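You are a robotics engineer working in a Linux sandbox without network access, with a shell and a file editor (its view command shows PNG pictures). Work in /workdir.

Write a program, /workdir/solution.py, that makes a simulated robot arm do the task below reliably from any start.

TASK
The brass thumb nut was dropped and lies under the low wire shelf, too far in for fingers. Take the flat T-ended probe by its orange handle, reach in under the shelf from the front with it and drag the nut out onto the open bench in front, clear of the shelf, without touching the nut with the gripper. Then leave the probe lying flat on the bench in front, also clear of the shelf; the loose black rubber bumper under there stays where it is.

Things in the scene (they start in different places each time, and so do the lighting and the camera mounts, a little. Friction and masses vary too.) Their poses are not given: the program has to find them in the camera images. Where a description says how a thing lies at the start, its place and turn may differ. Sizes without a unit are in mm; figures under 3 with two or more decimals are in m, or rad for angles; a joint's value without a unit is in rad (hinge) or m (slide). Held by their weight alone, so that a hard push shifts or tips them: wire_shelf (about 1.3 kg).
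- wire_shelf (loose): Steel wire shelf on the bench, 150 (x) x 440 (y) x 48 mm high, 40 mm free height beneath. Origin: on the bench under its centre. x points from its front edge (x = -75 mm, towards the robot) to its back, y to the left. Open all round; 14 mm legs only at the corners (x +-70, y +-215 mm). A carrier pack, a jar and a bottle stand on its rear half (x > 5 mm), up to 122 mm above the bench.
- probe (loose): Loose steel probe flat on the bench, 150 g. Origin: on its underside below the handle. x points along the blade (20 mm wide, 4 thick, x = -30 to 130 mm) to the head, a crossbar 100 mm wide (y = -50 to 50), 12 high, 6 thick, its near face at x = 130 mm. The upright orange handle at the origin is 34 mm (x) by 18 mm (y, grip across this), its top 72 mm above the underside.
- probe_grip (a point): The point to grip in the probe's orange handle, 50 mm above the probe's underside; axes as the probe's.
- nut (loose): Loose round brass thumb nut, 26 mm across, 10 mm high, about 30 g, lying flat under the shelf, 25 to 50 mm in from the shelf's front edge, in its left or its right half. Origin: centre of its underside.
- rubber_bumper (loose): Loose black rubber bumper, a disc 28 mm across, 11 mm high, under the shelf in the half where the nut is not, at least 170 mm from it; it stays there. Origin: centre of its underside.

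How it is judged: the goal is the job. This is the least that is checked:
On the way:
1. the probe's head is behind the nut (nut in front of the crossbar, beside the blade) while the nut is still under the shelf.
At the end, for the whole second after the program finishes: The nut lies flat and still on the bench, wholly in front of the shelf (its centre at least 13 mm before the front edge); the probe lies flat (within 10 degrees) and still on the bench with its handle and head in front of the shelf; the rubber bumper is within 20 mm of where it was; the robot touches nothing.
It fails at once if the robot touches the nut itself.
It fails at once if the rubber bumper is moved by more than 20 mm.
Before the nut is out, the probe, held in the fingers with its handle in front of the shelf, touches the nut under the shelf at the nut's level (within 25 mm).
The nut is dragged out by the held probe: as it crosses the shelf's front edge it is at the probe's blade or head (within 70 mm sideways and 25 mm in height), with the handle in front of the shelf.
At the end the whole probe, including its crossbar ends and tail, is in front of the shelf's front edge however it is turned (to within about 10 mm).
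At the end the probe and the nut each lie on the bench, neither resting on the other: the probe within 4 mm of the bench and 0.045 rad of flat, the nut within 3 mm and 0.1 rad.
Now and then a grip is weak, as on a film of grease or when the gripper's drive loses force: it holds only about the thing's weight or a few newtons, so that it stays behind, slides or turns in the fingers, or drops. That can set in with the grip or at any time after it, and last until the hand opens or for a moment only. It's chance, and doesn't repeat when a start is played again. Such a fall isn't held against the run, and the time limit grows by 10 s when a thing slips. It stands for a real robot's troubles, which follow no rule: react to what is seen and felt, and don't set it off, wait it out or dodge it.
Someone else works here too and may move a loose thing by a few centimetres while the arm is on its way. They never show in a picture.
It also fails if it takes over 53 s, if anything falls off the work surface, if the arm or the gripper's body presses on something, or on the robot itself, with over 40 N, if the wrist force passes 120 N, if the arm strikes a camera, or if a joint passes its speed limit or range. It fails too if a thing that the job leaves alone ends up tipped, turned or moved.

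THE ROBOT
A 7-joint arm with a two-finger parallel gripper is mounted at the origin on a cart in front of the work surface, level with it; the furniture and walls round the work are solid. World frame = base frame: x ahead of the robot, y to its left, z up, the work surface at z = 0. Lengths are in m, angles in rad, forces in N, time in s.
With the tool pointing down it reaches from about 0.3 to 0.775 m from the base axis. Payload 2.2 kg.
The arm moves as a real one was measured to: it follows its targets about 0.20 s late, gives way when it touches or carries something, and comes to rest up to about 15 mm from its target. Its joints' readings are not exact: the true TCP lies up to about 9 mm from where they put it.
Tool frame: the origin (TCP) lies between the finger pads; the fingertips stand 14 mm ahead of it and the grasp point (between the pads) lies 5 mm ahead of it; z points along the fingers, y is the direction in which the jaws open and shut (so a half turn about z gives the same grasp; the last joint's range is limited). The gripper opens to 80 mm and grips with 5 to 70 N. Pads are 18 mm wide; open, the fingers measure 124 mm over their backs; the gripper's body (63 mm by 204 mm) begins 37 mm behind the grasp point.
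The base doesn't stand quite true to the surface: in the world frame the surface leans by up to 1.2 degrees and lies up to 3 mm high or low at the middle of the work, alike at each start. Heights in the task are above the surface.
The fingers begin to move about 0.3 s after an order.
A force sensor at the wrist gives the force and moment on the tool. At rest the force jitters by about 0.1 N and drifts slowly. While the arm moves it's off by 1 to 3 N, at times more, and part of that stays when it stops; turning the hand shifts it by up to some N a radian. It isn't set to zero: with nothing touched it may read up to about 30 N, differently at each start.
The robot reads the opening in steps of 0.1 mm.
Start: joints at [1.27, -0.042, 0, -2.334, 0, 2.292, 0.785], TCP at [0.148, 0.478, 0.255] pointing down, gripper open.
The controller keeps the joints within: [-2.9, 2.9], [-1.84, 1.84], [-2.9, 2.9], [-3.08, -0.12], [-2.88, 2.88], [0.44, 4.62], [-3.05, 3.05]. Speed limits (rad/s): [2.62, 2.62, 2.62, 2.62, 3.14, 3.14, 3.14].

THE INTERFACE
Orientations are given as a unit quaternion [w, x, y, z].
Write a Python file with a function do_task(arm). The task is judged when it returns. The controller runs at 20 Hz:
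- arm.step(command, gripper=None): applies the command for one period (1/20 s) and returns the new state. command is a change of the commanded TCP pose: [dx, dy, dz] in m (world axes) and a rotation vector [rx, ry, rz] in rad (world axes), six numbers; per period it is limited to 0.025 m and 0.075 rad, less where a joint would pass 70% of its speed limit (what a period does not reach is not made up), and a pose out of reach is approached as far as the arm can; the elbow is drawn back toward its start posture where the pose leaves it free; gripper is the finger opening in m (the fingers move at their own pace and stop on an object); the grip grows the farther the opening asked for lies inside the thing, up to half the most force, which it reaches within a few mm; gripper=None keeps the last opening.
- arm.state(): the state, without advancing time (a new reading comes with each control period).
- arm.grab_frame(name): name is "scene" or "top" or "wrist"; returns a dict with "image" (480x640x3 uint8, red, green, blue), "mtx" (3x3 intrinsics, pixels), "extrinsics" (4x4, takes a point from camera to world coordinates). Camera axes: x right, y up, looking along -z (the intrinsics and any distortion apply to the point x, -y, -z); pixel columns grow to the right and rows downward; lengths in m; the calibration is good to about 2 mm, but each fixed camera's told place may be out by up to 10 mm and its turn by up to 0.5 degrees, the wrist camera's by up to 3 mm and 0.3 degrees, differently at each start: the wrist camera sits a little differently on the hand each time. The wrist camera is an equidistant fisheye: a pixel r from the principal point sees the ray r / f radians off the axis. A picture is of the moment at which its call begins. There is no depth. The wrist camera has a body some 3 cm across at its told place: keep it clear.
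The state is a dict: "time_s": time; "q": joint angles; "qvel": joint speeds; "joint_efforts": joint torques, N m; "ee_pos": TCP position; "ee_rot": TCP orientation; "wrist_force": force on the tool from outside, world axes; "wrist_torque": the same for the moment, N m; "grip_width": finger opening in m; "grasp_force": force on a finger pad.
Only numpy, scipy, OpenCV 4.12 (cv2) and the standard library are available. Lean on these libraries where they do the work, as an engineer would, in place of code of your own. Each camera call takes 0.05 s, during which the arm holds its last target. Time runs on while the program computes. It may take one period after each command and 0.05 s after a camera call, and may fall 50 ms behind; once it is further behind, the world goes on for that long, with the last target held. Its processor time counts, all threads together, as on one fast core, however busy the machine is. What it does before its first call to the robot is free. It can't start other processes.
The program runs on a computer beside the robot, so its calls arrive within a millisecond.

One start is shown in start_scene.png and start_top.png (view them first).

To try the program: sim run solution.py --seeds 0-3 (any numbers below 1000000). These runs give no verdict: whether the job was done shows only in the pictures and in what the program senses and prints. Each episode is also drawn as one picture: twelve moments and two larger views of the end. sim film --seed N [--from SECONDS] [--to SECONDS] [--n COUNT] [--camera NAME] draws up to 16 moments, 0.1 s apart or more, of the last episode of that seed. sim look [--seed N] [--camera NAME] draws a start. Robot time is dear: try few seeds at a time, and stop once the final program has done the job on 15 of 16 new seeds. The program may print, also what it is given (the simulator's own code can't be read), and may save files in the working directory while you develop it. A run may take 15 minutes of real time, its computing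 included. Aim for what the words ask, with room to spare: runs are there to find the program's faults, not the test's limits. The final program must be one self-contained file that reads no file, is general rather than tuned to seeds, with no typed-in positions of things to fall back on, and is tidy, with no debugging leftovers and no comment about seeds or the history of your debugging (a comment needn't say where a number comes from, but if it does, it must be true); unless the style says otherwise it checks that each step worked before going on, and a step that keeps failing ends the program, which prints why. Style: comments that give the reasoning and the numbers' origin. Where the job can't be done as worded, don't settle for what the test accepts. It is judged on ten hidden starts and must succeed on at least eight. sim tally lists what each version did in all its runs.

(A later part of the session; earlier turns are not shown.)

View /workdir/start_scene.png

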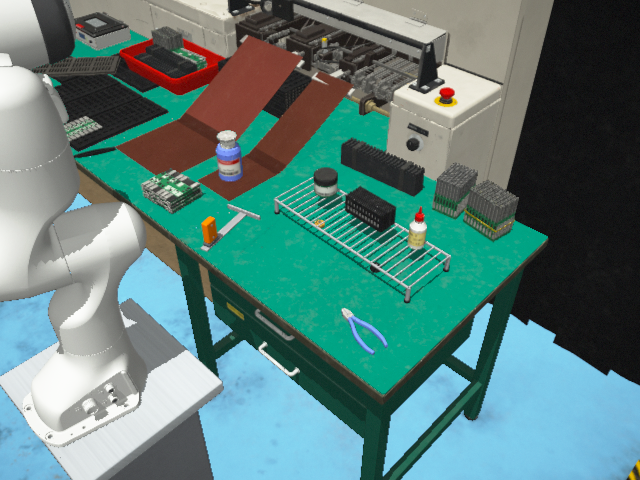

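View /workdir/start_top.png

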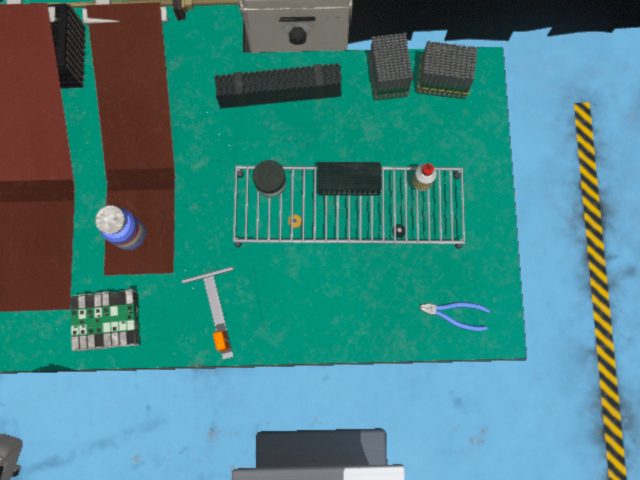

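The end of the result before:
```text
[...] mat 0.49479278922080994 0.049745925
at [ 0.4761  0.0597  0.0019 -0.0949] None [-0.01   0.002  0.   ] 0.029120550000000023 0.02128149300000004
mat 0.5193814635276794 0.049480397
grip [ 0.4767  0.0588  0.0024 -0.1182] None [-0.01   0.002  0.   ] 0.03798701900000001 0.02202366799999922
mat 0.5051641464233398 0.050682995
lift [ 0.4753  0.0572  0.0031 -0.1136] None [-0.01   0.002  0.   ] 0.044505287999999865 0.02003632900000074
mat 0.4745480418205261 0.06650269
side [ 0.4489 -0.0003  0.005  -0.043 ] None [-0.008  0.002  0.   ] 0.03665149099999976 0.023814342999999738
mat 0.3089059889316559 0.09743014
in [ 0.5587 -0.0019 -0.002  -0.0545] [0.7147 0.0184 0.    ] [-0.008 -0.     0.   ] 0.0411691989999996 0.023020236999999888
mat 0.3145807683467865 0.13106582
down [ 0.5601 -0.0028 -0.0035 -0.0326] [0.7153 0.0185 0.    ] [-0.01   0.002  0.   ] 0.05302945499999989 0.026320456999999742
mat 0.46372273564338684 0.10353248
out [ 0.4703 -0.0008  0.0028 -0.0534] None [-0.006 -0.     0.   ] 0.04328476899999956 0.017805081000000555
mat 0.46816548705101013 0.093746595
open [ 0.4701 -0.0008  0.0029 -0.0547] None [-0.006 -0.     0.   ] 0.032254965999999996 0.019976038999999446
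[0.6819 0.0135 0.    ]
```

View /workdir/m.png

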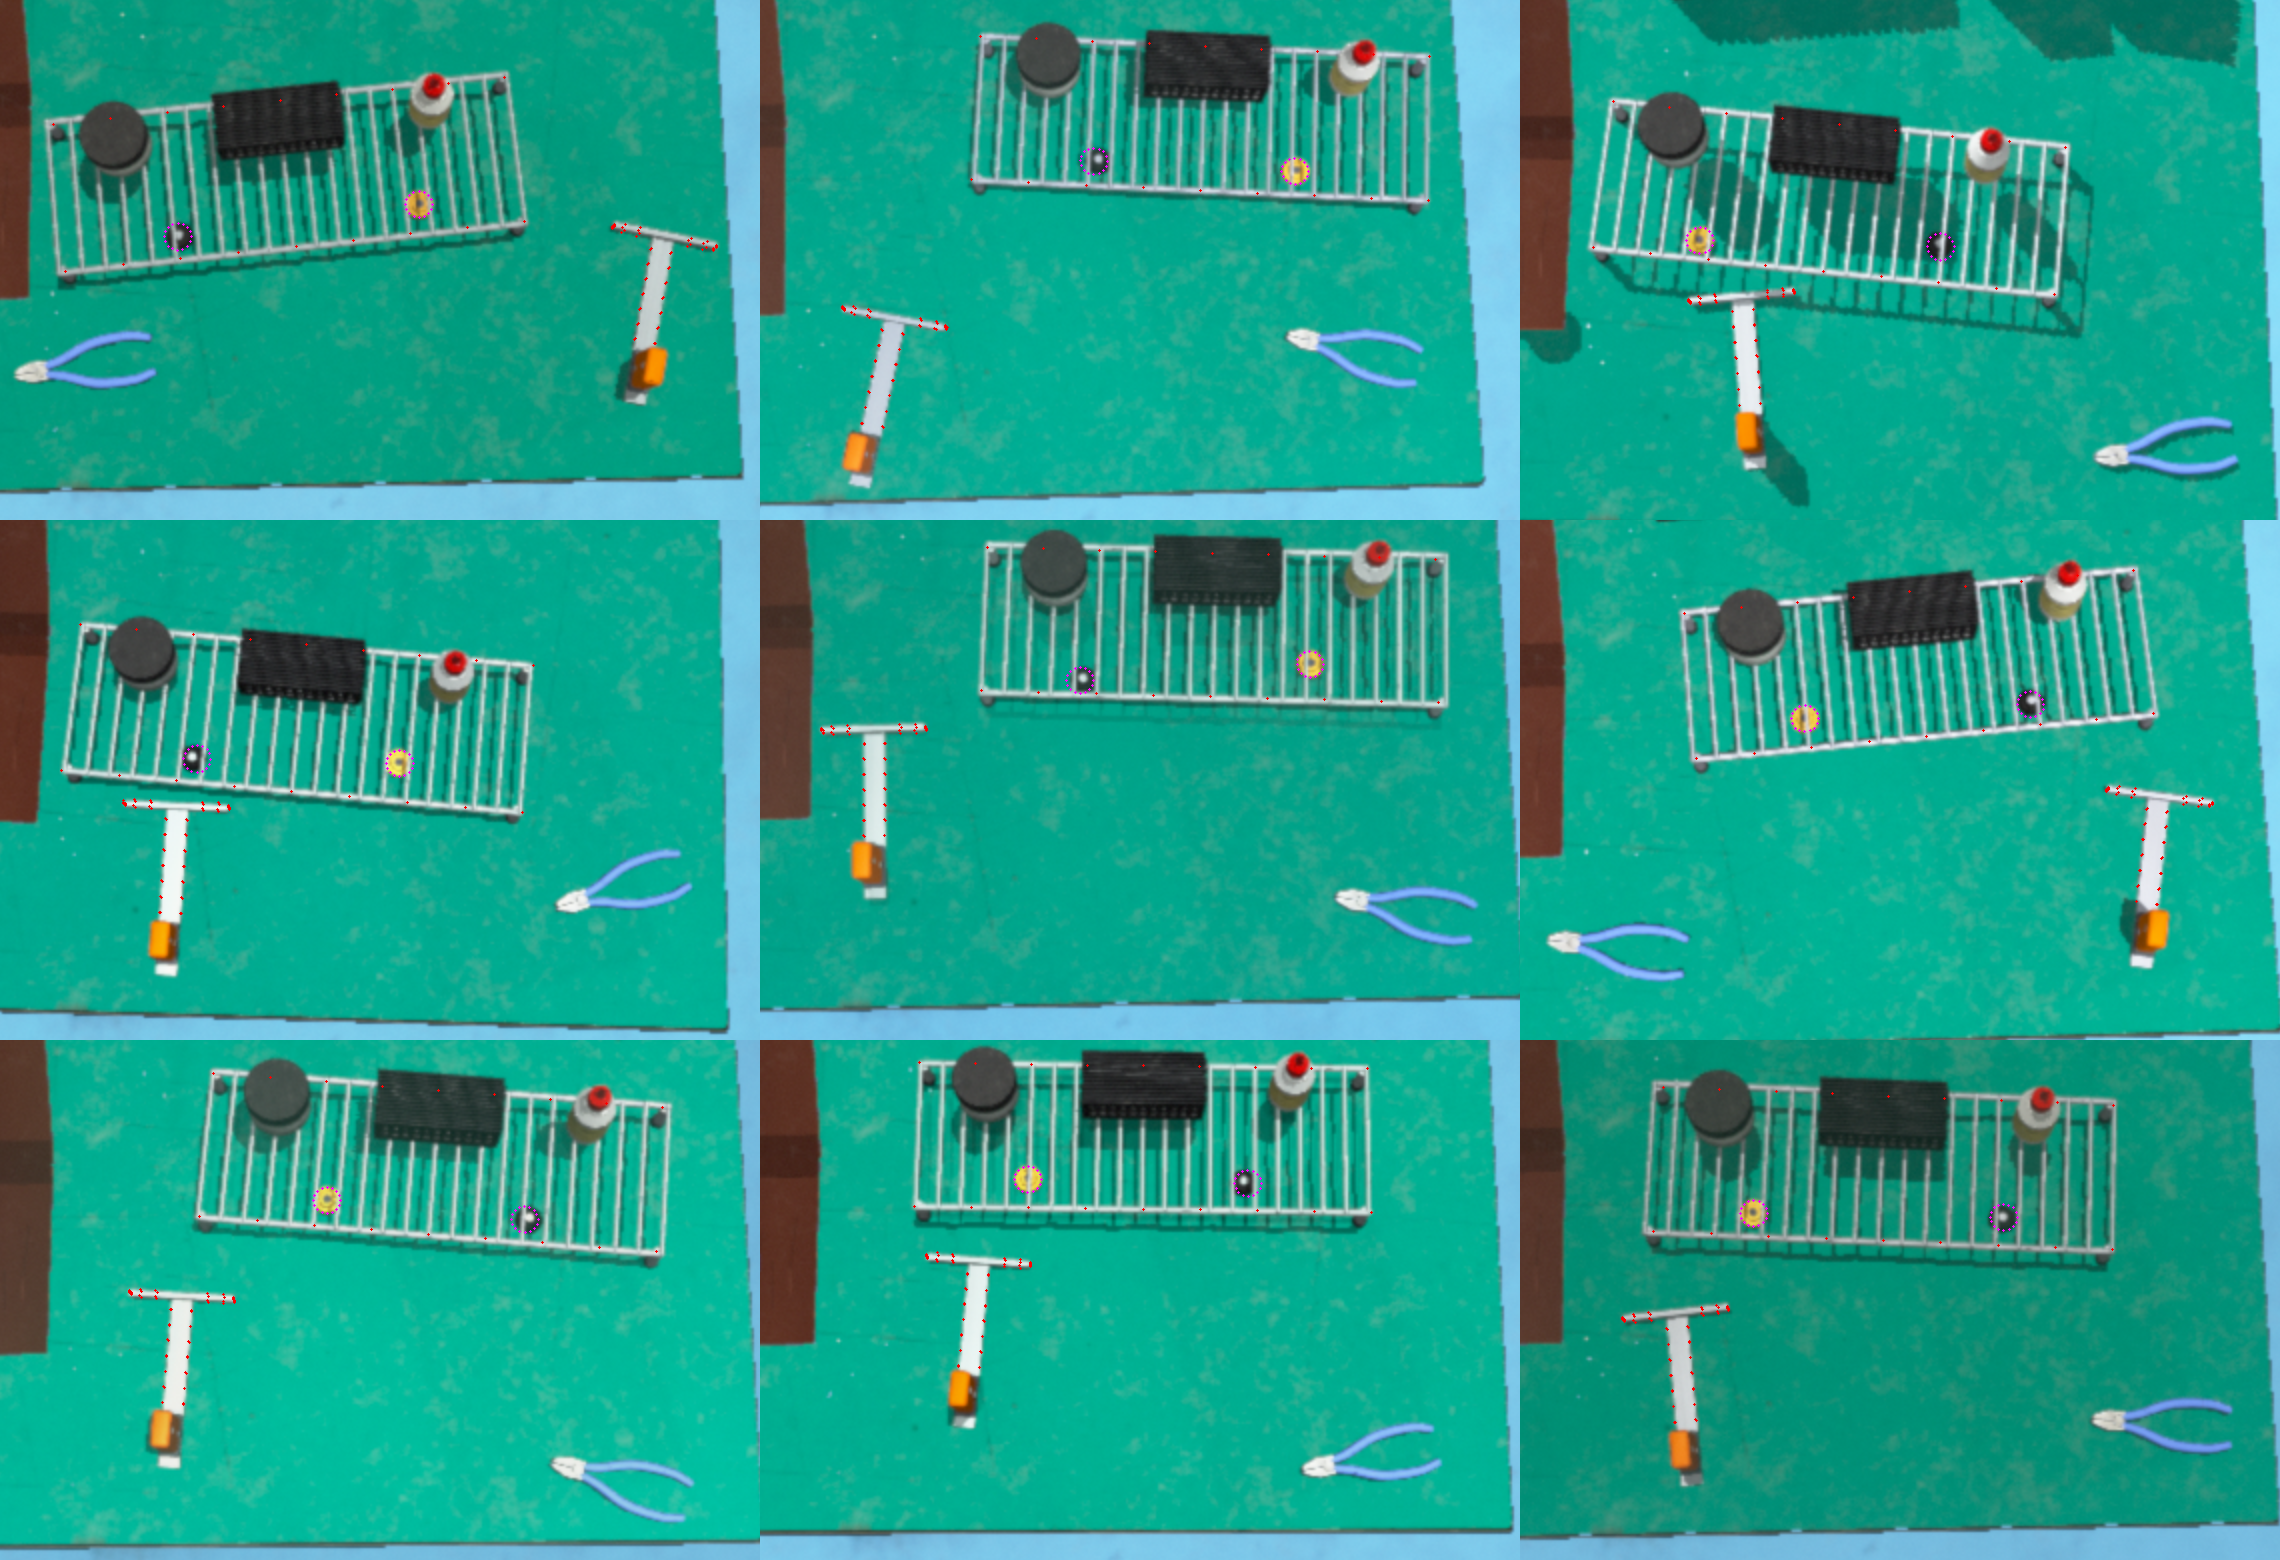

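```bash
cd /workdir; cat > p2tail.py <<'E'
from collections import deque
import pickle,os
DBG=print
np.set_printoptions(precision=4,suppress=True,linewidth=200)
PERIOD=.05
def tool_turn(yaw,nose=0.): return Rotation.from_euler("ZYX",[yaw,nose,np.pi])
class Hand:
    def __init__(self,arm):
        self.arm=arm; self.read(arm.state())
        self.sent=(self.state['ee_pos'].copy(),self.turn); self.aim=self.pose.copy()
        self.trim=np.zeros(6); self.past=deque([self.aim]*4,maxlen=4); self.L=[]
    def read(self,s):
        self.state=s; self.turn=Rotation.from_quat(np.roll(s['ee_rot'],-1)); x=self.turn.apply([1,0,0])
        self.pose=np.r_[s['ee_pos'],np.arctan2(x[1],x[0])]
    def err(self,p): return np.r_[p[:3]-self.pose[:3],(tool_turn(p[3])*self.turn.inv()).as_rotvec()]
    def step(self,aim,g=None,gain=.12):
        self.aim=aim
        p=aim[:3]+self.trim[:3]; R=Rotation.from_rotvec(self.trim[3:])*tool_turn(aim[3])
        self.read(self.arm.step(np.r_[p-self.sent[0],(R*self.sent[1].inv()).as_rotvec()],g)); self.sent=p,R
        self.past.append(aim)
        lim=np.array([.02]*3+[.05]*3)
        self.trim=np.clip(self.trim+gain*self.err(self.past[0]),-lim,lim)
        self.L.append(np.r_[self.state['time_s'],aim,self.pose,self.trim,self.state['wrist_force'],self.err(aim)[3:]])
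    def move(self,goal,speed,hold=.6,g=None):
        a=self.aim.copy(); T=max(np.linalg.norm(goal[:3]-a[:3])/speed,abs(goal[3]-a[3])/.6,.3); n=int(T*20)+1
        for i in range(1,n+1+int(hold*20)):
            u=min(1,i/n); self.step(a+(goal-a)*u*u*(3-2*u),g)
        print(round(self.state['time_s'],2),'err',self.err(goal)*1e3,'trim',self.trim*1e3,self.state['wrist_force'],self.state['q'].round(2))
def do_task(arm):
    h=Hand(arm); F={}
    def look(n):
        F[n]={k:arm.grab_frame(k) for k in('wrist','top')}; return View(F[n]['wrist'],True)
    top=View(arm.grab_frame('top'),False); p=find_probe(top,0); print(p)
    h.move(moved(p,.03,0,.15),.25)
    p=find_probe(look('hover'),0,True); print(p)
    h.move(moved(p,.005,0,.10),.1); print(find_probe(look('low'),p[2],True),find_probe(look('low'),p[2]))
    h.move(moved(p,.005,0,.055),.08); look('at')
    h.move(h.aim,.1,1.,g=0); look('grip'); g=h.aim.copy()
    h.move(moved(g,z=.02),.05); look('lift')
    h.move(moved(g,-.01,-.2*np.sign(g[1]),z=.02),.15); look('side'); g=moved(h.aim,z=-.02)
    h.move(moved(g,z=-.008),.015,.2); look('down')
    h.move(moved(g,z=.01),.05,.2); look('up')
    h.move(moved(g,z=0),.05,.2)
    h.move(h.aim,.1,1.,g=.08)
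    i=len(os.listdir('/workdir/d')); pickle.dump((np.array(h.L),F),open(f'/workdir/d/e{i}.pkl','wb')); print(i)
E
cat part1.py p2tail.py > p2.py; sim run p2.py --seeds 1-2; python3 -c "
import cv2,numpy as np,pickle
R=[]
for e in (2,3):
    L,F=pickle.load(open(f'd/e{e}.pkl','rb'))
    R.append(np.hstack([F[k]['wrist']['image'][:,160:520] for k in ('hover','low','grip','lift','side','down')]))
    np.set_printoptions(precision=1,suppress=True,linewidth=200)
    if e==2:
      for r in L[::2]: print(round(r[0],2),(r[1:4]*1e3),(r[5:8]-r[1:4])*1e3,r[9:12]*1e3,r[15:18],r[18:]*1e3)
cv2.imwrite('m.png',np.vstack(R)[...,::-1])"
```

View /workdir/m.png

```text
seed 1: ran (17.55 s, 0.05 s of it while the program computed)
  peaks (forces smoothed over 0.04 s; joint_speed as a share of its limit): {'wrist_N': 14.66, 'joint_speed': 0.39}
  printed:
    [ 0.4319 -0.2944  0.     -0.2255]
    4.1 err [-11.0079   4.7193   6.1717  -7.9857   0.7186   6.3865] trim [ -0.6623   2.261    6.4873  28.0435 -10.154    3.4007] [-7.2244 -5.0684 -3.0402] [-0.16  0.35 -0.41 -2.17  0.24  2.48  0.28]
    [ 0.4416 -0.314   0.0098 -0.2047]
    5.3 err [  4.6239  -3.0307   3.1301  -1.5638  -0.109  -17.6504] trim [  0.7948  -4.0865  -2.1755 -14.3906  -3.0931  16.0722] [-7.0164 -5.4209 -2.6413] [-0.33  0.37 -0.27 -2.25  0.19  2.6   0.22]
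    [ 0.442  -0.3119  0.0107 -0.2118] [ 0.4414 -0.3116  0.0098 -0.2135]
    6.7 err [-3.0152  2.5517  6.2331  2.3241 -1.1101  2.26  ] trim [  5.0071  -5.7797  -1.655  -11.0116  -4.8502  -8.8   ] [-7.3254 -5.7867 -2.5152] [-0.44  0.49 -0.16 -2.2   0.16  2.68  0.26]
    8.15 err [-0.4441  0.3106  0.0959  0.8683  1.878  -0.0443] trim [-6.3244  2.686   6.7835 -0.5024  3.9843 -7.6083] [-6.5943 -5.6034 -3.1302] [-0.5   0.47 -0.1  -2.22  0.11  2.68  0.3 ]
    9.3 err [ 1.2325 -0.8489 -2.9013 -1.3263  0.6484  0.1171] trim [-6.234   2.2561  9.2696  0.14    8.5296 -7.6928] [-6.8346 -5.0036 -4.2198] [-0.53  0.41 -0.08 -2.24  0.07  2.64  0.33]
    11.35 err [ 2.4986  3.133  -1.2817  7.8494  0.0566 24.9525] trim [  1.644   20.       8.3468   0.4858 -18.9494  50.    ] [ -8.2883 -15.7142  -5.4008] [-0.25  0.3   0.   -2.43 -0.02  2.73  0.79]
    13.55 err [-0.5673 -2.8396 -6.3748 -0.7502  5.0473 -1.8313] trim [  7.9791  12.0242 -13.3117  22.3354  -3.8704  42.2652] [-12.9005  -9.7705   8.9783] [-0.25  0.37  0.02 -2.42 -0.01  2.79  0.76]
    14.25 err [-0.5786 -2.411  11.4957 -1.3319  3.7877 -1.2081] trim [  7.1746   8.2116 -10.6393  20.8953   3.2052  40.2074] [-10.9474  -8.7999   2.7935] [-0.25  0.37  0.02 -2.42 -0.01  2.78  0.76]
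    14.9 err [-0.0759 -1.1676  1.4348 -1.4371 -0.4888 -3.8651] trim [ 6.9386  6.3043 -1.5572 18.8604  3.1044 35.2921] [-10.3793  -8.2431   0.4287] [-0.25  0.37  0.01 -2.41 -0.01  2.78  0.75]
    16.25 err [ -1.3036   0.0765   0.5155  -1.9182   0.538  -11.6613] trim [  1.5079  -0.594    0.5786  12.8393   8.5273 -14.1388] [-7.0423 -5.1908 -2.9027] [-0.25  0.37  0.01 -2.41 -0.    2.77  0.74]
    3
seed 2: ran (16.75 s)
  peaks (forces smoothed over 0.04 s; joint_speed as a share of its limit): {'wrist_N': 19.57, 'joint_speed': 0.2}; upsets: ['probe was moved 19 mm at 1.9 s']
  printed:
    [ 0.4077  0.178   0.     -0.2927]
    3.3 err [-4.5918 -2.2384  5.1308  5.8335 -4.3181 10.7145] trim [  4.2926   4.9559   0.9799  18.2529  -8.7605 -24.2424] [-2.9076 -3.5714 -8.9376] [ 0.6   0.12 -0.23 -2.49  0.04  2.59  1.43]
    [ 0.4223  0.165   0.0044 -0.275 ]
    4.5 err [ 3.201   1.5119  5.2676 -0.8706 -2.1574  1.9364] trim [  2.2253   1.4359  -2.1237  18.2502 -10.1494   5.7298] [-3.0146 -2.9967 -8.6543] [ 0.51  0.2  -0.14 -2.55  0.07  2.74  1.37]
    [ 0.4213  0.1656  0.0039 -0.271 ] [ 0.4217  0.1656  0.0044 -0.2716]
    5.9 err [-2.8389 -0.5658  6.1502  1.1801 -0.4482 -2.5906] trim [ 6.9152  3.6247 -3.208  17.3434 -8.3038  0.6864] [-2.9303 -3.6347 -8.8566] [ 0.45  0.34 -0.07 -2.51  0.08  2.85  1.37]
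    7.35 err [-1.3485 -0.7303  0.8731 -6.1613  4.0585 -0.9319] trim [-5.3616 -0.8531  7.799   4.1422  2.7504 -3.7999] [-3.3094 -3.1415 -9.9109] [ 0.43  0.32 -0.06 -2.52  0.08  2.85  1.37]
    8.5 err [ 1.8574  0.3685 -3.5136 -1.0872 -2.1698 -0.0188] trim [-4.3426 -2.827   9.304  -7.1875 -2.7945 -6.3751] [ -2.8077  -3.6467 -10.8567] [ 0.43  0.24 -0.06 -2.54  0.04  2.78  1.39]
    10.55 err [  5.458    1.7902  -4.2934  -3.7365   6.7732 -12.2138] trim [  0.4479   1.461    4.8482   8.1954 -24.0977  -0.7951] [ -2.9271  -3.1529 -10.8622] [ 0.09  0.06 -0.15 -2.85  0.06  2.92  0.93]
    12.75 err [-3.0724 -0.4278 -8.2185 -2.9075 10.6793 10.6522] trim [  2.4363  -0.8326 -13.335    1.5495   0.4929  -4.2794] [-8.1147 -3.0847  7.951 ] [ 0.    0.17 -0.05 -2.81  0.08  2.99  0.94]
    13.45 err [-3.1013 -0.3703  9.7543 -3.0985 10.802  10.3051] trim [ -2.0802  -1.4506 -13.2801  -3.0664  16.4115  11.2671] [-6.2189 -3.409   3.1424] [ 0.    0.17 -0.05 -2.81  0.08  2.99  0.94]
    14.1 err [-2.8509 -0.2446 -0.1944 -0.0255  8.9032 -4.833 ] trim [-6.0012 -1.8069 -6.3882 -4.4134 29.2108 11.5265] [-1.8989 -3.0221  0.7417] [ 0.    0.17 -0.06 -2.81  0.07  2.99  0.94]
    15.45 err [  3.4014  -0.0694   3.7151  -0.1386 -16.8495  -0.2667] trim [  2.1169  -2.0715   4.3221  -5.8842 -11.3152  -7.1643] [-3.0046 -3.4374 -8.6663] [ 0.    0.18 -0.06 -2.81  0.06  2.97  0.95]
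    2
seed 1 drawn, picture: /workdir/pics/film_4_1.png
seed 2 drawn, picture: /workdir/pics/film_4_2.png
2 run
0.1 [148.5 477.2 255.1] [-0.3  0.3  0.1] [-0.  0. -0.] [-0.2 -2.3 -9.3] [-0.8  0.2 -1.6]
0.2 [150.9 474.7 254.2] [-2.6  2.8  1. ] [-0.  0.  0.] [-0.5 -2.3 -9.3] [ -0.7   0.2 -14.4]
0.3 [155.4 469.9 252.6] [-6.4  7.3  2.5] [ 0.1 -0.1 -0. ] [-0.7 -2.2 -9.1] [ -0.5   0.1 -37.4]
0.4 [162.  462.9 250.2] [-10.5  12.4   3.7] [ 0.3 -0.7 -0.2] [-1.1 -1.9 -9.5] [  1.9  -1.  -64.6]
0.5 [170.3 453.9 247.1] [-13.8  17.1   4.1] [ 0.8 -1.6 -0.2] [-0.6 -2.3 -9. ] [  7.7  -3.6 -86.9]
0.6 [180.3 443.2 243.5] [-16.1  21.2   3.7] [ 1.2 -2.9  0.1] [-1.6 -1.6 -9. ] [  14.5   -7.1 -103.7]
0.7 [191.7 431.  239.3] [-17.4  24.7   3.4] [ 1.5 -4.6  0.7] [ 0.7 -1.7 -8.4] [  16.9   -9.4 -116.1]
0.8 [204.4 417.5 234.7] [-18.3  27.1   3.5] [ 1.5 -6.3  1.5] [-1.1 -2.3 -7.2] [  15.9  -10.9 -124.6]
0.9 [218.1 402.8 229.7] [-19.1  28.4   4.3] [ 1.2 -8.   2.2] [ 0.5 -3.8 -8.4] [  12.6  -11.8 -130.2]
1.0 [232.8 387.1 224.3] [-20.2  28.7   5.6] [ 0.9 -9.4  2.8] [-0.6 -1.9 -7.6] [   8.   -12.5 -133.8]
1.1 [248.1 370.7 218.8] [-21.5  28.4   7. ] [  0.6 -10.4   3.2] [-0.4 -3.1 -8.3] [   2.4  -13.1 -135.6]
1.2 [263.9 353.8 213. ] [-22.8  27.5   8.4] [  0.4 -11.1   3.3] [-2.4 -3.6 -9.3] [  -2.4  -12.3 -136.7]
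1.3 [280.1 336.5 207.1] [-23.9  26.2   9.6] [  0.3 -11.3   3.2] [-0.7 -5.3 -9.7] [  -5.6   -9.8 -137.4]
1.4 [296.4 319.1 201.1] [-24.8  24.9  10.3] [  0.4 -11.1   2.9] [  0.1  -5.2 -11.2] [  -7.8   -6.7 -137.2]
1.5 [312.7 301.7 195.2] [-25.6  23.7  10.8] [  0.6 -10.6   2.5] [ -0.2  -4.2 -10.8] [  -9.2   -3.7 -136. ]
1.6 [328.7 284.6 189.3] [-26.5  22.2  12. ] [ 1.1 -9.8  1.8] [-1.2 -2.  -9.9] [ -11.3   -0.9 -133.3]
1.7 [344.3 267.9 183.6] [-27.4  20.6  13.9] [ 1.9 -8.8  0.7] [ -1.3  -4.4 -10.2] [ -14.5    2.1 -129.1]
1.8 [359.3 251.8 178.2] [-27.7  19.3  15.5] [ 3.  -7.6 -1. ] [-2.4 -3.3 -9.5] [ -17.     5.  -123.5]
1.9 [373.5 236.6 173. ] [-27.3  17.8  15.5] [ 4.3 -6.3 -2.8] [-2.8 -4.3 -6.5] [ -16.8    8.  -117.2]
2.0 [386.7 222.5 168.1] [-27.5  15.5  13.4] [ 6.  -4.9 -4.4] [-4.2 -2.3 -9.6] [ -13.9   10.2 -110.1]
2.1 [398.8 209.6 163.7] [-27.   13.1  10.6] [ 8.  -3.3 -5.4] [ -1.9  -3.5 -10.1] [  -8.    11.2 -102.2]
2.2 [409.5 198.1 159.8] [-24.6  11.    8.4] [ 9.9 -1.7 -6. ] [ -2.9  -2.2 -10.3] [ -0.3  12.  -93.2]
2.3 [418.7 188.3 156.5] [-20.6   9.3   6.5] [11.5 -0.2 -6.4] [-1.3 -3.6 -9.2] [  7.4  12.2 -82. ]
2.4 [426.2 180.3 153.7] [-15.8   7.9   4.8] [12.6  1.1 -6.6] [-4.2 -3.  -8.9] [ 10.8  10.  -66.3]
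2.5 [431.8 174.3 151.7] [-10.6   6.3   2.8] [13.1  2.  -6.5] [-2.8 -3.7 -9.2] [ 11.7   6.7 -47.7]
2.6 [435.2 170.6 150.4] [-5.   3.8  0.7] [13.   2.6 -6.2] [-2.5 -3.4 -8.9] [ 11.7   3.5 -26.9]
2.7 [436.4 169.3 150. ] [ 0.7  0.1 -1.7] [12.4  3.3 -5.6] [-3.2 -3.8 -9.4] [11.5  1.2 -4.3]
2.8 [436.4 169.3 150. ] [ 5.1 -3.  -3.6] [11.2  4.  -4.8] [ -3.2  -3.7 -10.1] [11.3 -0.5 13. ]
2.9 [436.4 169.3 150. ] [ 6.7 -3.5 -4.6] [ 9.6  4.9 -3.7] [-3.2 -3.2 -9.5] [10.4 -1.6 19. ]
3.0 [436.4 169.3 150. ] [ 6.4 -2.1 -4.7] [ 8.1  5.5 -2.6] [-2.8 -3.5 -9. ] [ 8.8 -2.3 18.8]
3.1 [436.4 169.3 150. ] [ 5.7 -0.3 -4.9] [ 6.7  5.7 -1.4] [-3.  -3.1 -9.3] [ 7.6 -3.1 15.7]
3.2 [436.4 169.3 150. ] [ 5.   1.3 -5. ] [ 5.4  5.4 -0.2] [-3.3 -3.5 -8.9] [ 6.7 -3.7 12.6]
3.3 [436.4 169.3 150. ] [ 4.6  2.2 -5.1] [4.3 5.  1. ] [-2.9 -3.6 -8.9] [ 5.8 -4.3 10.7]
3.5 [435.5 168.7 145.3] [ 5.3  3.2 -0.5] [3.2 4.3 2.2] [-3.  -3.4 -8.9] [ 4.6 -5.2 12.2]
3.6 [433.2 167.3 134. ] [ 7.8  4.6 10.8] [2.1 3.7 3.4] [-2.9 -3.4 -8.6] [ 3.7 -4.3 16.9]
3.7 [430.4 165.6 120.5] [ 9.9  6.1 23. ] [0.8 2.9 3.1] [-2.6 -3.7 -8.1] [ 1.4 -0.  22.6]
3.8 [428.1 164.2 109.2] [ 8.8  6.3 28.7] [-0.5  1.9  0.9] [-2.7 -2.5 -7.2] [-2.1  4.3 27.2]
3.9 [427.1 163.7 104.4] [ 4.7  4.8 23.3] [-1.3  1.  -2.3] [-3.6 -2.7 -8.1] [-4.8  5.5 24.4]
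4.0 [427.1 163.7 104.4] [ 0.   2.3 11.6] [-1.5  0.4 -5. ] [-2.7 -2.2 -9.5] [-4.2  3.5 17.9]
4.1 [427.1 163.7 104.4] [-2.7  0.2  2.6] [-0.9  0.2 -6.1] [-3.3 -3.9 -9.7] [-1.3  0.1 12. ]
4.2 [427.1 163.7 104.4] [-3.3 -0.9 -2.6] [-0.2  0.4 -5.7] [-3.4 -3.2 -9.2] [ 0.8 -1.9  7.3]
4.3 [427.1 163.7 104.4] [-3.4 -1.4 -5. ] [ 0.6  0.7 -4.7] [-2.8 -3.3 -9.4] [ 1.1 -2.5  4.3]
4.4 [427.1 163.7 104.4] [-3.3 -1.6 -5.3] [ 1.5  1.1 -3.4] [-3.  -3.2 -9. ] [ 0.1 -2.4  2.7]
4.5 [427.1 163.7 104.4] [-3.2 -1.5 -5.3] [ 2.2  1.4 -2.1] [-3.  -3.  -8.7] [-0.9 -2.2  1.9]
4.8 [427.1 163.7 101.1] [-2.8 -1.  -1.7] [ 2.9  1.7 -0.9] [-2.9 -3.3 -8.9] [-2.7 -1.7  1.9]
4.9 [427.1 163.7  92.8] [-2.7 -0.8  6.7] [3.6 1.9 0.2] [-3.  -3.4 -9.2] [-3.2 -1.3  1.8]
5.0 [427.1 163.7  81.9] [-2.3 -0.4 17.1] [4.1 2.  0.2] [-3.2 -3.4 -9.4] [-4.6  1.   1.2]
5.1 [427.1 163.7  71.1] [-1.9 -0.2 24.5] [ 4.6  2.1 -1.4] [-2.3 -3.9 -9.3] [-5.3  4.5 -0.3]
5.2 [427.1 163.7  62.8] [-2.3 -0.6 25.3] [ 5.1  2.2 -4.1] [-2.7 -3.3 -9.8] [-4.1  6.7 -2.3]
5.3 [427.1 163.7  59.4] [-3.1 -1.2 18.1] [ 5.8  2.4 -6.8] [ -3.4  -3.  -10. ] [-1.8  6.  -3.6]
5.4 [427.1 163.7  59.4] [-3.5 -1.6  7.4] [ 6.6  2.8 -8.7] [-3.7 -2.2 -9.6] [ 1.2  3.  -4. ]
5.5 [427.1 163.7  59.4] [-2.9 -1.7 -0.6] [ 7.4  3.2 -9. ] [-4.3 -3.5 -9.8] [ 3.9 -0.7 -4.1]
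5.6 [427.1 163.7  59.4] [-1.5 -1.2 -5.3] [ 7.8  3.5 -8. ] [-3.3 -2.6 -9.1] [ 5.  -3.1 -3.9]
5.7 [427.1 163.7  59.4] [ 0.2 -0.6 -7. ] [ 7.9  3.7 -6.4] [-2.8 -3.4 -9.2] [ 4.6 -3.7 -3.5]
5.8 [427.1 163.7  59.4] [ 1.7  0.  -6.7] [ 7.5  3.7 -4.7] [-2.9 -3.4 -8.9] [ 2.9 -2.1 -3. ]
5.9 [427.1 163.7  59.4] [ 2.8  0.6 -6.2] [ 6.9  3.6 -3.2] [-2.9 -3.6 -8.9] [ 1.2 -0.4 -2.6]
6.1 [427.1 163.7  59.4] [ 3.4  0.9 -5.9] [ 6.1  3.4 -1.8] [-3.1 -3.3 -9. ] [-0.4  0.1 -2.1]
6.2 [427.1 163.7  59.4] [ 3.3  0.9 -5.9] [ 5.3  3.2 -0.4] [-2.9 -3.2 -9.1] [-0.7 -0.1 -2. ]
6.3 [427.1 163.7  59.4] [ 3.3  1.1 -5.9] [4.5 2.9 1. ] [-2.9 -3.4 -9.2] [-1.1 -0.2 -2. ]
6.4 [427.1 163.7  59.4] [ 3.3  1.1 -5.9] [3.7 2.7 2.4] [-3.3 -3.5 -9.2] [-1.5 -0.3 -1.9]
6.5 [427.1 163.7  59.4] [ 3.5  1.3 -5.5] [2.9 2.4 3.8] [-3.2 -3.6 -9.3] [-2.3  0.4 -1.7]
6.6 [427.1 163.7  59.4] [ 4.   1.5 -4.6] [2. 2. 5.] [-3.4 -3.9 -9.3] [-3.3  1.9 -1.6]
6.7 [427.1 163.7  59.4] [ 4.6  1.8 -3.4] [0.9 1.6 5.8] [-2.8 -3.1 -9.5] [-4.7  4.2 -1.4]
6.8 [427.1 163.7  59.4] [ 5.3  2.1 -2.2] [-0.3  1.1  6.4] [-2.4 -3.1 -9.3] [-6.   6.5 -1.2]
6.9 [427.1 163.7  59.4] [ 5.6  2.2 -1.3] [-1.7  0.6  6.8] [-3.  -3.3 -8.9] [-6.9  8.1 -1.1]
7.0 [427.1 163.7  59.4] [ 5.1  1.9 -0.9] [-2.9  0.1  7. ] [ -2.5  -3.3 -10.2] [-7.1  8.  -0.7]
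7.1 [427.1 163.7  59.4] [ 4.   1.5 -0.9] [-4.  -0.2  7.2] [-3.  -3.2 -9.9] [-6.8  6.7 -0.6]
7.2 [427.1 163.7  59.4] [ 2.8  1.2 -1. ] [-4.7 -0.5  7.5] [-2.7 -3.5 -9.5] [-6.5  5.5 -0.7]
7.3 [427.1 163.7  59.4] [ 1.8  0.9 -0.9] [-5.2 -0.8  7.7] [-2.8 -3.3 -9.6] [-6.2  4.4 -0.9]
7.5 [427.1 163.7  60.1] [ 0.3  0.4 -1.4] [-5.4 -0.9  7.9] [ -2.9  -3.3 -10. ] [-5.9  2.8 -1. ]
7.6 [427.1 163.7  64.6] [-0.2  0.3 -5.7] [-5.4 -1.   8. ] [ -2.9  -3.3 -10. ] [-5.6  1.8 -1. ]
7.7 [427.1 163.7  71.1] [ -0.6   0.2 -11.3] [-5.3 -1.   8.4] [ -3.1  -3.1 -11.2] [-5.2 -1.  -1. ]
7.8 [427.1 163.7  76.9] [ -0.9   0.4 -14.4] [-5.1 -1.1  9.5] [ -3.6  -3.5 -10.7] [-4.6 -5.1 -1.4]
7.9 [427.1 163.7  79.4] [ -0.6   1.  -11.8] [-4.9 -1.3 11. ] [ -4.2  -4.1 -10.8] [-4.3 -6.9 -1.7]
8.0 [427.1 163.7  79.4] [ 0.1  1.6 -5.5] [-4.9 -1.7 12.3] [-3.  -3.2 -9.7] [-4.8 -6.  -1.6]
8.1 [427.1 163.7  79.4] [ 0.5  1.9 -0.2] [-5.  -2.1 12.6] [-2.4 -3.4 -9.1] [-5.3 -3.5 -1.3]
8.2 [427.1 163.7  79.4] [0.2 1.6 3. ] [-5.1 -2.5 12.1] [ -2.9  -3.5 -10.1] [-5.2 -1.4 -1. ]
8.3 [427.1 163.7  79.4] [-0.4  1.   4.1] [-5.  -2.8 11.1] [ -3.2  -3.1 -10.4] [-4.3 -0.4 -0.6]
8.4 [427.1 163.7  79.4] [-1.2  0.3  4. ] [-4.8 -2.9 10.2] [ -2.7  -3.3 -10.7] [-2.6 -1.1 -0.3]
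8.5 [427.1 163.7  79.4] [-1.9 -0.4  3.5] [-4.3 -2.8  9.3] [ -2.8  -3.6 -10.9] [-1.1 -2.2 -0. ]
8.7 [426.1 160.7  79.4] [-1.2  1.9  3.2] [-3.8 -2.6  8.5] [ -2.9  -3.5 -10.6] [ 0.5 -2.8  0.5]
8.8 [423.4 152.4  79.4] [1.4 9.6 3. ] [-3.3 -2.3  7.8] [ -2.8  -3.1 -10.3] [ 1.  -3.4  1. ]
8.9 [419.1 139.7  79.4] [ 4.6 19.3  1.9] [-2.9 -2.6  7.3] [ -2.7  -2.3 -10.1] [ 2.8 -6.7  5.2]
9.0 [413.6 123.5  79.4] [ 7.7 28.4 -0.2] [-2.8 -3.6  7.2] [ -4.3  -2.4 -10.3] [  6.2 -13.8  14.8]
9.1 [407.3 104.8  79.4] [10.8 35.1 -2.2] [-3.1 -5.4  7.6] [ -3.4  -3.  -10.7] [  8.2 -18.3  21. ]
9.2 [400.5  84.5  79.4] [13.9 38.  -3.6] [-3.9 -7.4  8.4] [ -1.5  -1.7 -12.7] [  8.9 -18.1  21.3]
9.3 [393.4  63.5  79.4] [15.9 37.2 -4.2] [-5.1 -9.   9.4] [ -1.7  -3.4 -10.7] [  9.  -15.7  18.4]
9.4 [386.4  42.7  79.4] [16.5 33.9 -4.1] [-6.5 -9.8 10.4] [-2.5 -2.4 -9.5] [  8.8 -12.7  13.8]
9.5 [379.8  23.1  79.4] [15.3 29.1 -3.2] [-7.8 -9.8 11.2] [ -3.   -5.  -11.8] [ 8.3 -9.6  8.2]
9.6 [373.9   5.5  79.4] [12.7 23.7 -1.8] [-8.8 -9.1 11.7] [ -2.2  -5.9 -11.5] [ 7.4 -6.9  2.4]
9.7 [369.   -9.   79.4] [ 9.  17.9 -0.2] [-9.2 -8.  11.9] [ -1.5  -5.4 -10.1] [ 6.3 -4.6 -3. ]
9.8 [365.4 -19.6  79.4] [ 4.7 11.8  1.3] [-9.1 -6.6 11.7] [ -2.8  -5.1 -10.9] [ 5.  -2.5 -7.6]
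9.9 [363.5 -25.4  79.4] [0.1 4.9 2.6] [-8.4 -5.3 11.1] [ -3.4  -4.6 -10.4] [  3.3  -0.7 -10.3]
10.0 [363.2 -26.1  79.4] [-4.  -2.2  3.5] [-7.3 -4.  10.3] [-4.  -3.9 -9.6] [  0.9   1.2 -10.9]
10.1 [363.2 -26.1  79.4] [-6.1 -5.1  4. ] [-5.9 -2.8  9.4] [ -3.2  -4.  -10.8] [ -1.    2.9 -10.5]
10.2 [363.2 -26.1  79.4] [-6.2 -5.2  4.1] [-4.4 -1.5  8.4] [ -3.3  -3.7 -10.6] [-1.8  4.1 -9.2]
10.3 [363.2 -26.1  79.4] [-6.  -4.8  4.2] [-2.9 -0.4  7.4] [ -2.8  -3.7 -10.9] [-2.3  5.2 -8.3]
10.4 [363.2 -26.1  79.4] [-5.7 -3.7  4.2] [-1.5  0.6  6.4] [ -3.3  -3.4 -10.8] [-2.9  6.  -9.2]
10.5 [363.2 -26.1  79.4] [-5.5 -2.4  4.3] [-0.2  1.2  5.4] [ -3.2  -3.3 -10.5] [ -3.5   6.6 -11.1]
10.7 [363.2 -26.1  79.4] [-5.3 -0.4  4.4] [1.1 1.5 4.3] [ -2.7  -2.8 -10.7] [ -4.1   7.1 -15.1]
10.8 [363.2 -26.1  78.9] [-5.2 -0.   4.8] [2.3 1.5 3.3] [ -3.1  -3.4 -10.4] [ -4.2   7.2 -16. ]
10.9 [363.2 -26.1  78.1] [-5.2  0.2  5.6] [3.6 1.5 2.2] [ -3.   -3.4 -10.3] [ -4.3   7.3 -16.6]
11.0 [363.2 -26.1  76.9] [-4.8  0.5  6.4] [4.8 1.4 1.1] [ -3.   -3.5 -10.6] [ -4.1   7.3 -16.3]
11.1 [363.2 -26.1  75.5] [-4.   0.9  6.8] [ 5.8  1.2 -0. ] [ -3.6  -3.3 -10.5] [ -3.6   6.9 -14.3]
11.2 [363.2 -26.1  73.7] [-3.   1.2  6.8] [ 6.6  0.9 -1.1] [ -2.9  -3.1 -10. ] [ -2.7   5.9 -11.3]
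11.3 [363.2 -26.1  71.8] [-2.   1.3  6.4] [ 7.1  0.6 -2. ] [ -3.4  -3.2 -10.2] [-1.7  4.5 -8.1]
11.4 [363.2 -26.1  69.8] [-1.1  1.1  5.7] [ 7.5  0.3 -2.7] [ -3.   -3.7 -10.2] [-0.8  3.  -5.2]
11.5 [363.2 -26.1  67.6] [-0.4  0.8  4.9] [ 7.6  0.1 -3.2] [ -3.3  -3.4 -10.9] [ 0.   1.4 -2.6]
11.6 [363.2 -26.1  65.4] [0.1 0.4 4.1] [ 7.6  0.  -3.4] [ -3.2  -3.4 -10.7] [0.7 0.2 0. ]
11.7 [363.2 -26.1  63.2] [0.4 0.1 3.5] [ 7.5 -0.  -3.5] [ -3.   -3.  -10.7] [ 1.1 -0.8  2.4]
11.8 [363.2 -26.1  61.1] [0.6 0.  2.9] [ 7.4 -0.  -3.4] [ -3.5  -3.3 -10.3] [ 1.4 -1.5  4.4]
11.9 [363.2 -26.1  59. ] [0.7 0.1 2.5] [ 7.2 -0.1 -3.3] [ -3.2  -3.5 -10.1] [ 1.4 -1.8  5.8]
12.0 [363.2 -26.1  57.1] [1.  0.2 2.6] [ 7.  -0.1 -3.2] [-5.4 -3.6 -3.6] [1.4 0.1 6.8]
12.1 [363.2 -26.1  55.4] [1.9 0.4 4.3] [ 6.6 -0.2 -3.5] [-4.5 -3.3 -5.5] [0.8 4.  7.7]
12.2 [363.2 -26.1  53.9] [2.2 0.4 5.8] [ 6.1 -0.3 -4.2] [-5.1 -3.3 -3.1] [0.  5.7 8.4]
12.3 [363.2 -26.1  52.7] [2.4 0.4 6.9] [ 5.5 -0.4 -5.3] [-5.5 -3.2 -1.3] [-0.7  7.   9. ]
12.4 [363.2 -26.1  51.9] [2.6 0.4 7.8] [ 4.9 -0.5 -6.8] [-6.2 -3.1  1.1] [-1.4  8.2  9.5]
12.5 [363.2 -26.1  51.5] [2.8 0.4 8.2] [ 4.2 -0.6 -8.5] [-6.8 -3.5  2.9] [-2.   9.3  9.9]
12.6 [363.2 -26.1  51.4] [3.  0.4 8.2] [  3.5  -0.7 -10.4] [-7.5 -3.3  4.9] [-2.4 10.  10.2]
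12.7 [363.2 -26.1  51.4] [3.  0.4 8.2] [  2.8  -0.8 -12.3] [-7.9 -3.4  7.2] [-2.8 10.5 10.5]
12.9 [363.2 -26.1  52.2] [3.1 0.4 7.4] [  2.1  -0.9 -14.3] [-8.7 -3.   9.4] [-3.2 11.  10.8]
13.0 [363.2 -26.1  57.1] [3.1 0.4 2.5] [  1.3  -1.  -16.3] [-8.6 -3.2  9.6] [-3.2 11.  10.8]
13.1 [363.2 -26.1  63.7] [ 3.1  0.4 -4.1] [  0.6  -1.1 -17.8] [-8.8 -3.   9.8] [-3.2 11.1 10.8]
13.2 [363.2 -26.1  68.6] [ 3.1  0.4 -9. ] [ -0.2  -1.2 -18. ] [-8.5 -3.1  9. ] [-3.2 11.1 10.8]
13.3 [363.2 -26.1  69.4] [ 3.2  0.4 -9.8] [ -1.   -1.3 -16.7] [-8.1 -3.5  6.5] [-3.2 11.2 10.8]
13.4 [363.2 -26.1  69.4] [ 3.1  0.4 -9.8] [ -1.7  -1.4 -14.5] [-7.1 -3.6  4.9] [-3.2 11.  10.9]
13.6 [363.2 -26.1  68.9] [ 3.1  0.3 -9.2] [ -2.4  -1.5 -12.1] [-3.9 -3.4 -0.5] [-2.2 10.3  5.9]
13.7 [363.2 -26.1  65.5] [ 3.   0.3 -5.8] [-3.2 -1.6 -9.8] [-3.2 -3.1 -0.6] [-1.7 10.1  3.6]
13.8 [363.2 -26.1  61.4] [ 3.   0.3 -1.7] [-3.9 -1.6 -7.7] [-3.1 -3.1 -0.2] [-1.1  9.8  0.8]
13.9 [363.2 -26.1  59.4] [3.  0.3 0.2] [-4.6 -1.7 -6.6] [-2.8 -3.   0.2] [-0.7  9.7 -1.2]
14.0 [363.2 -26.1  59.4] [2.9 0.3 0.2] [-5.3 -1.7 -6.3] [-2.8 -3.2  0.8] [-0.4  9.4 -2.9]
14.1 [363.2 -26.1  59.4] [2.9 0.2 0.2] [-6.  -1.8 -6.4] [-1.9 -3.   0.7] [-0.   8.9 -4.8]
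14.2 [363.2 -26.1  59.4] [2.8 0.2 0.2] [-6.7 -1.9 -6.4] [-1.6 -3.   0.3] [ 0.3  8.4 -6.8]
14.3 [363.2 -26.1  59.4] [2.7 0.3 0.2] [-7.3 -1.9 -6.5] [-0.8 -2.8  0. ] [ 0.5  8.1 -8.1]
14.4 [363.2 -26.1  59.4] [2.7 0.3 0.2] [-8.  -2.  -6.5] [-0.6 -3.  -0.3] [ 0.7  7.8 -8.9]
14.5 [363.2 -26.1  59.4] [-0.8  0.3 -1.8] [-8.1 -2.1 -6.3] [-3.1 -3.6 -9.2] [-0.6 -6.8 -8.8]
14.6 [363.2 -26.1  59.4] [-3.8  0.1 -3.9] [-7.3 -2.1 -5.4] [-3.5 -3.1 -8.8] [ -1.1 -17.7  -8.1]
14.7 [363.2 -26.1  59.4] [-4.7 -0.1 -4.9] [-6.2 -2.1 -4.3] [-2.9 -3.3 -8.9] [ -1.1 -21.   -7.9]
14.8 [363.2 -26.1  59.4] [-4.8 -0.1 -5. ] [-5.  -2.1 -3.1] [-3.2 -3.4 -9.3] [ -1.1 -21.3  -7.7]
14.9 [363.2 -26.1  59.4] [-4.8 -0.1 -5. ] [-3.9 -2.  -1.9] [-2.9 -3.3 -8.9] [ -1.  -21.3  -6.8]
15.0 [363.2 -26.1  59.4] [-4.8 -0.1 -5. ] [-2.7 -2.  -0.7] [-3.  -3.2 -9.1] [ -0.8 -21.3  -5.3]
15.1 [363.2 -26.1  59.4] [-4.8 -0.  -5. ] [-1.6 -2.   0.5] [-3.3 -3.  -9. ] [ -0.7 -21.3  -3.8]
15.2 [363.2 -26.1  59.4] [-4.8  0.  -5. ] [-0.4 -2.   1.7] [-2.9 -3.1 -9.1] [ -0.6 -21.3  -2.4]
15.3 [363.2 -26.1  59.4] [-4.7  0.1 -4.8] [ 0.7 -2.   2.8] [-3.2 -3.2 -9. ] [ -0.4 -20.9  -1.3]
15.4 [363.2 -26.1  59.4] [-4.   0.1 -4.2] [ 1.7 -2.1  3.9] [-3.2 -3.3 -8.8] [ -0.3 -18.8  -0.6]
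```

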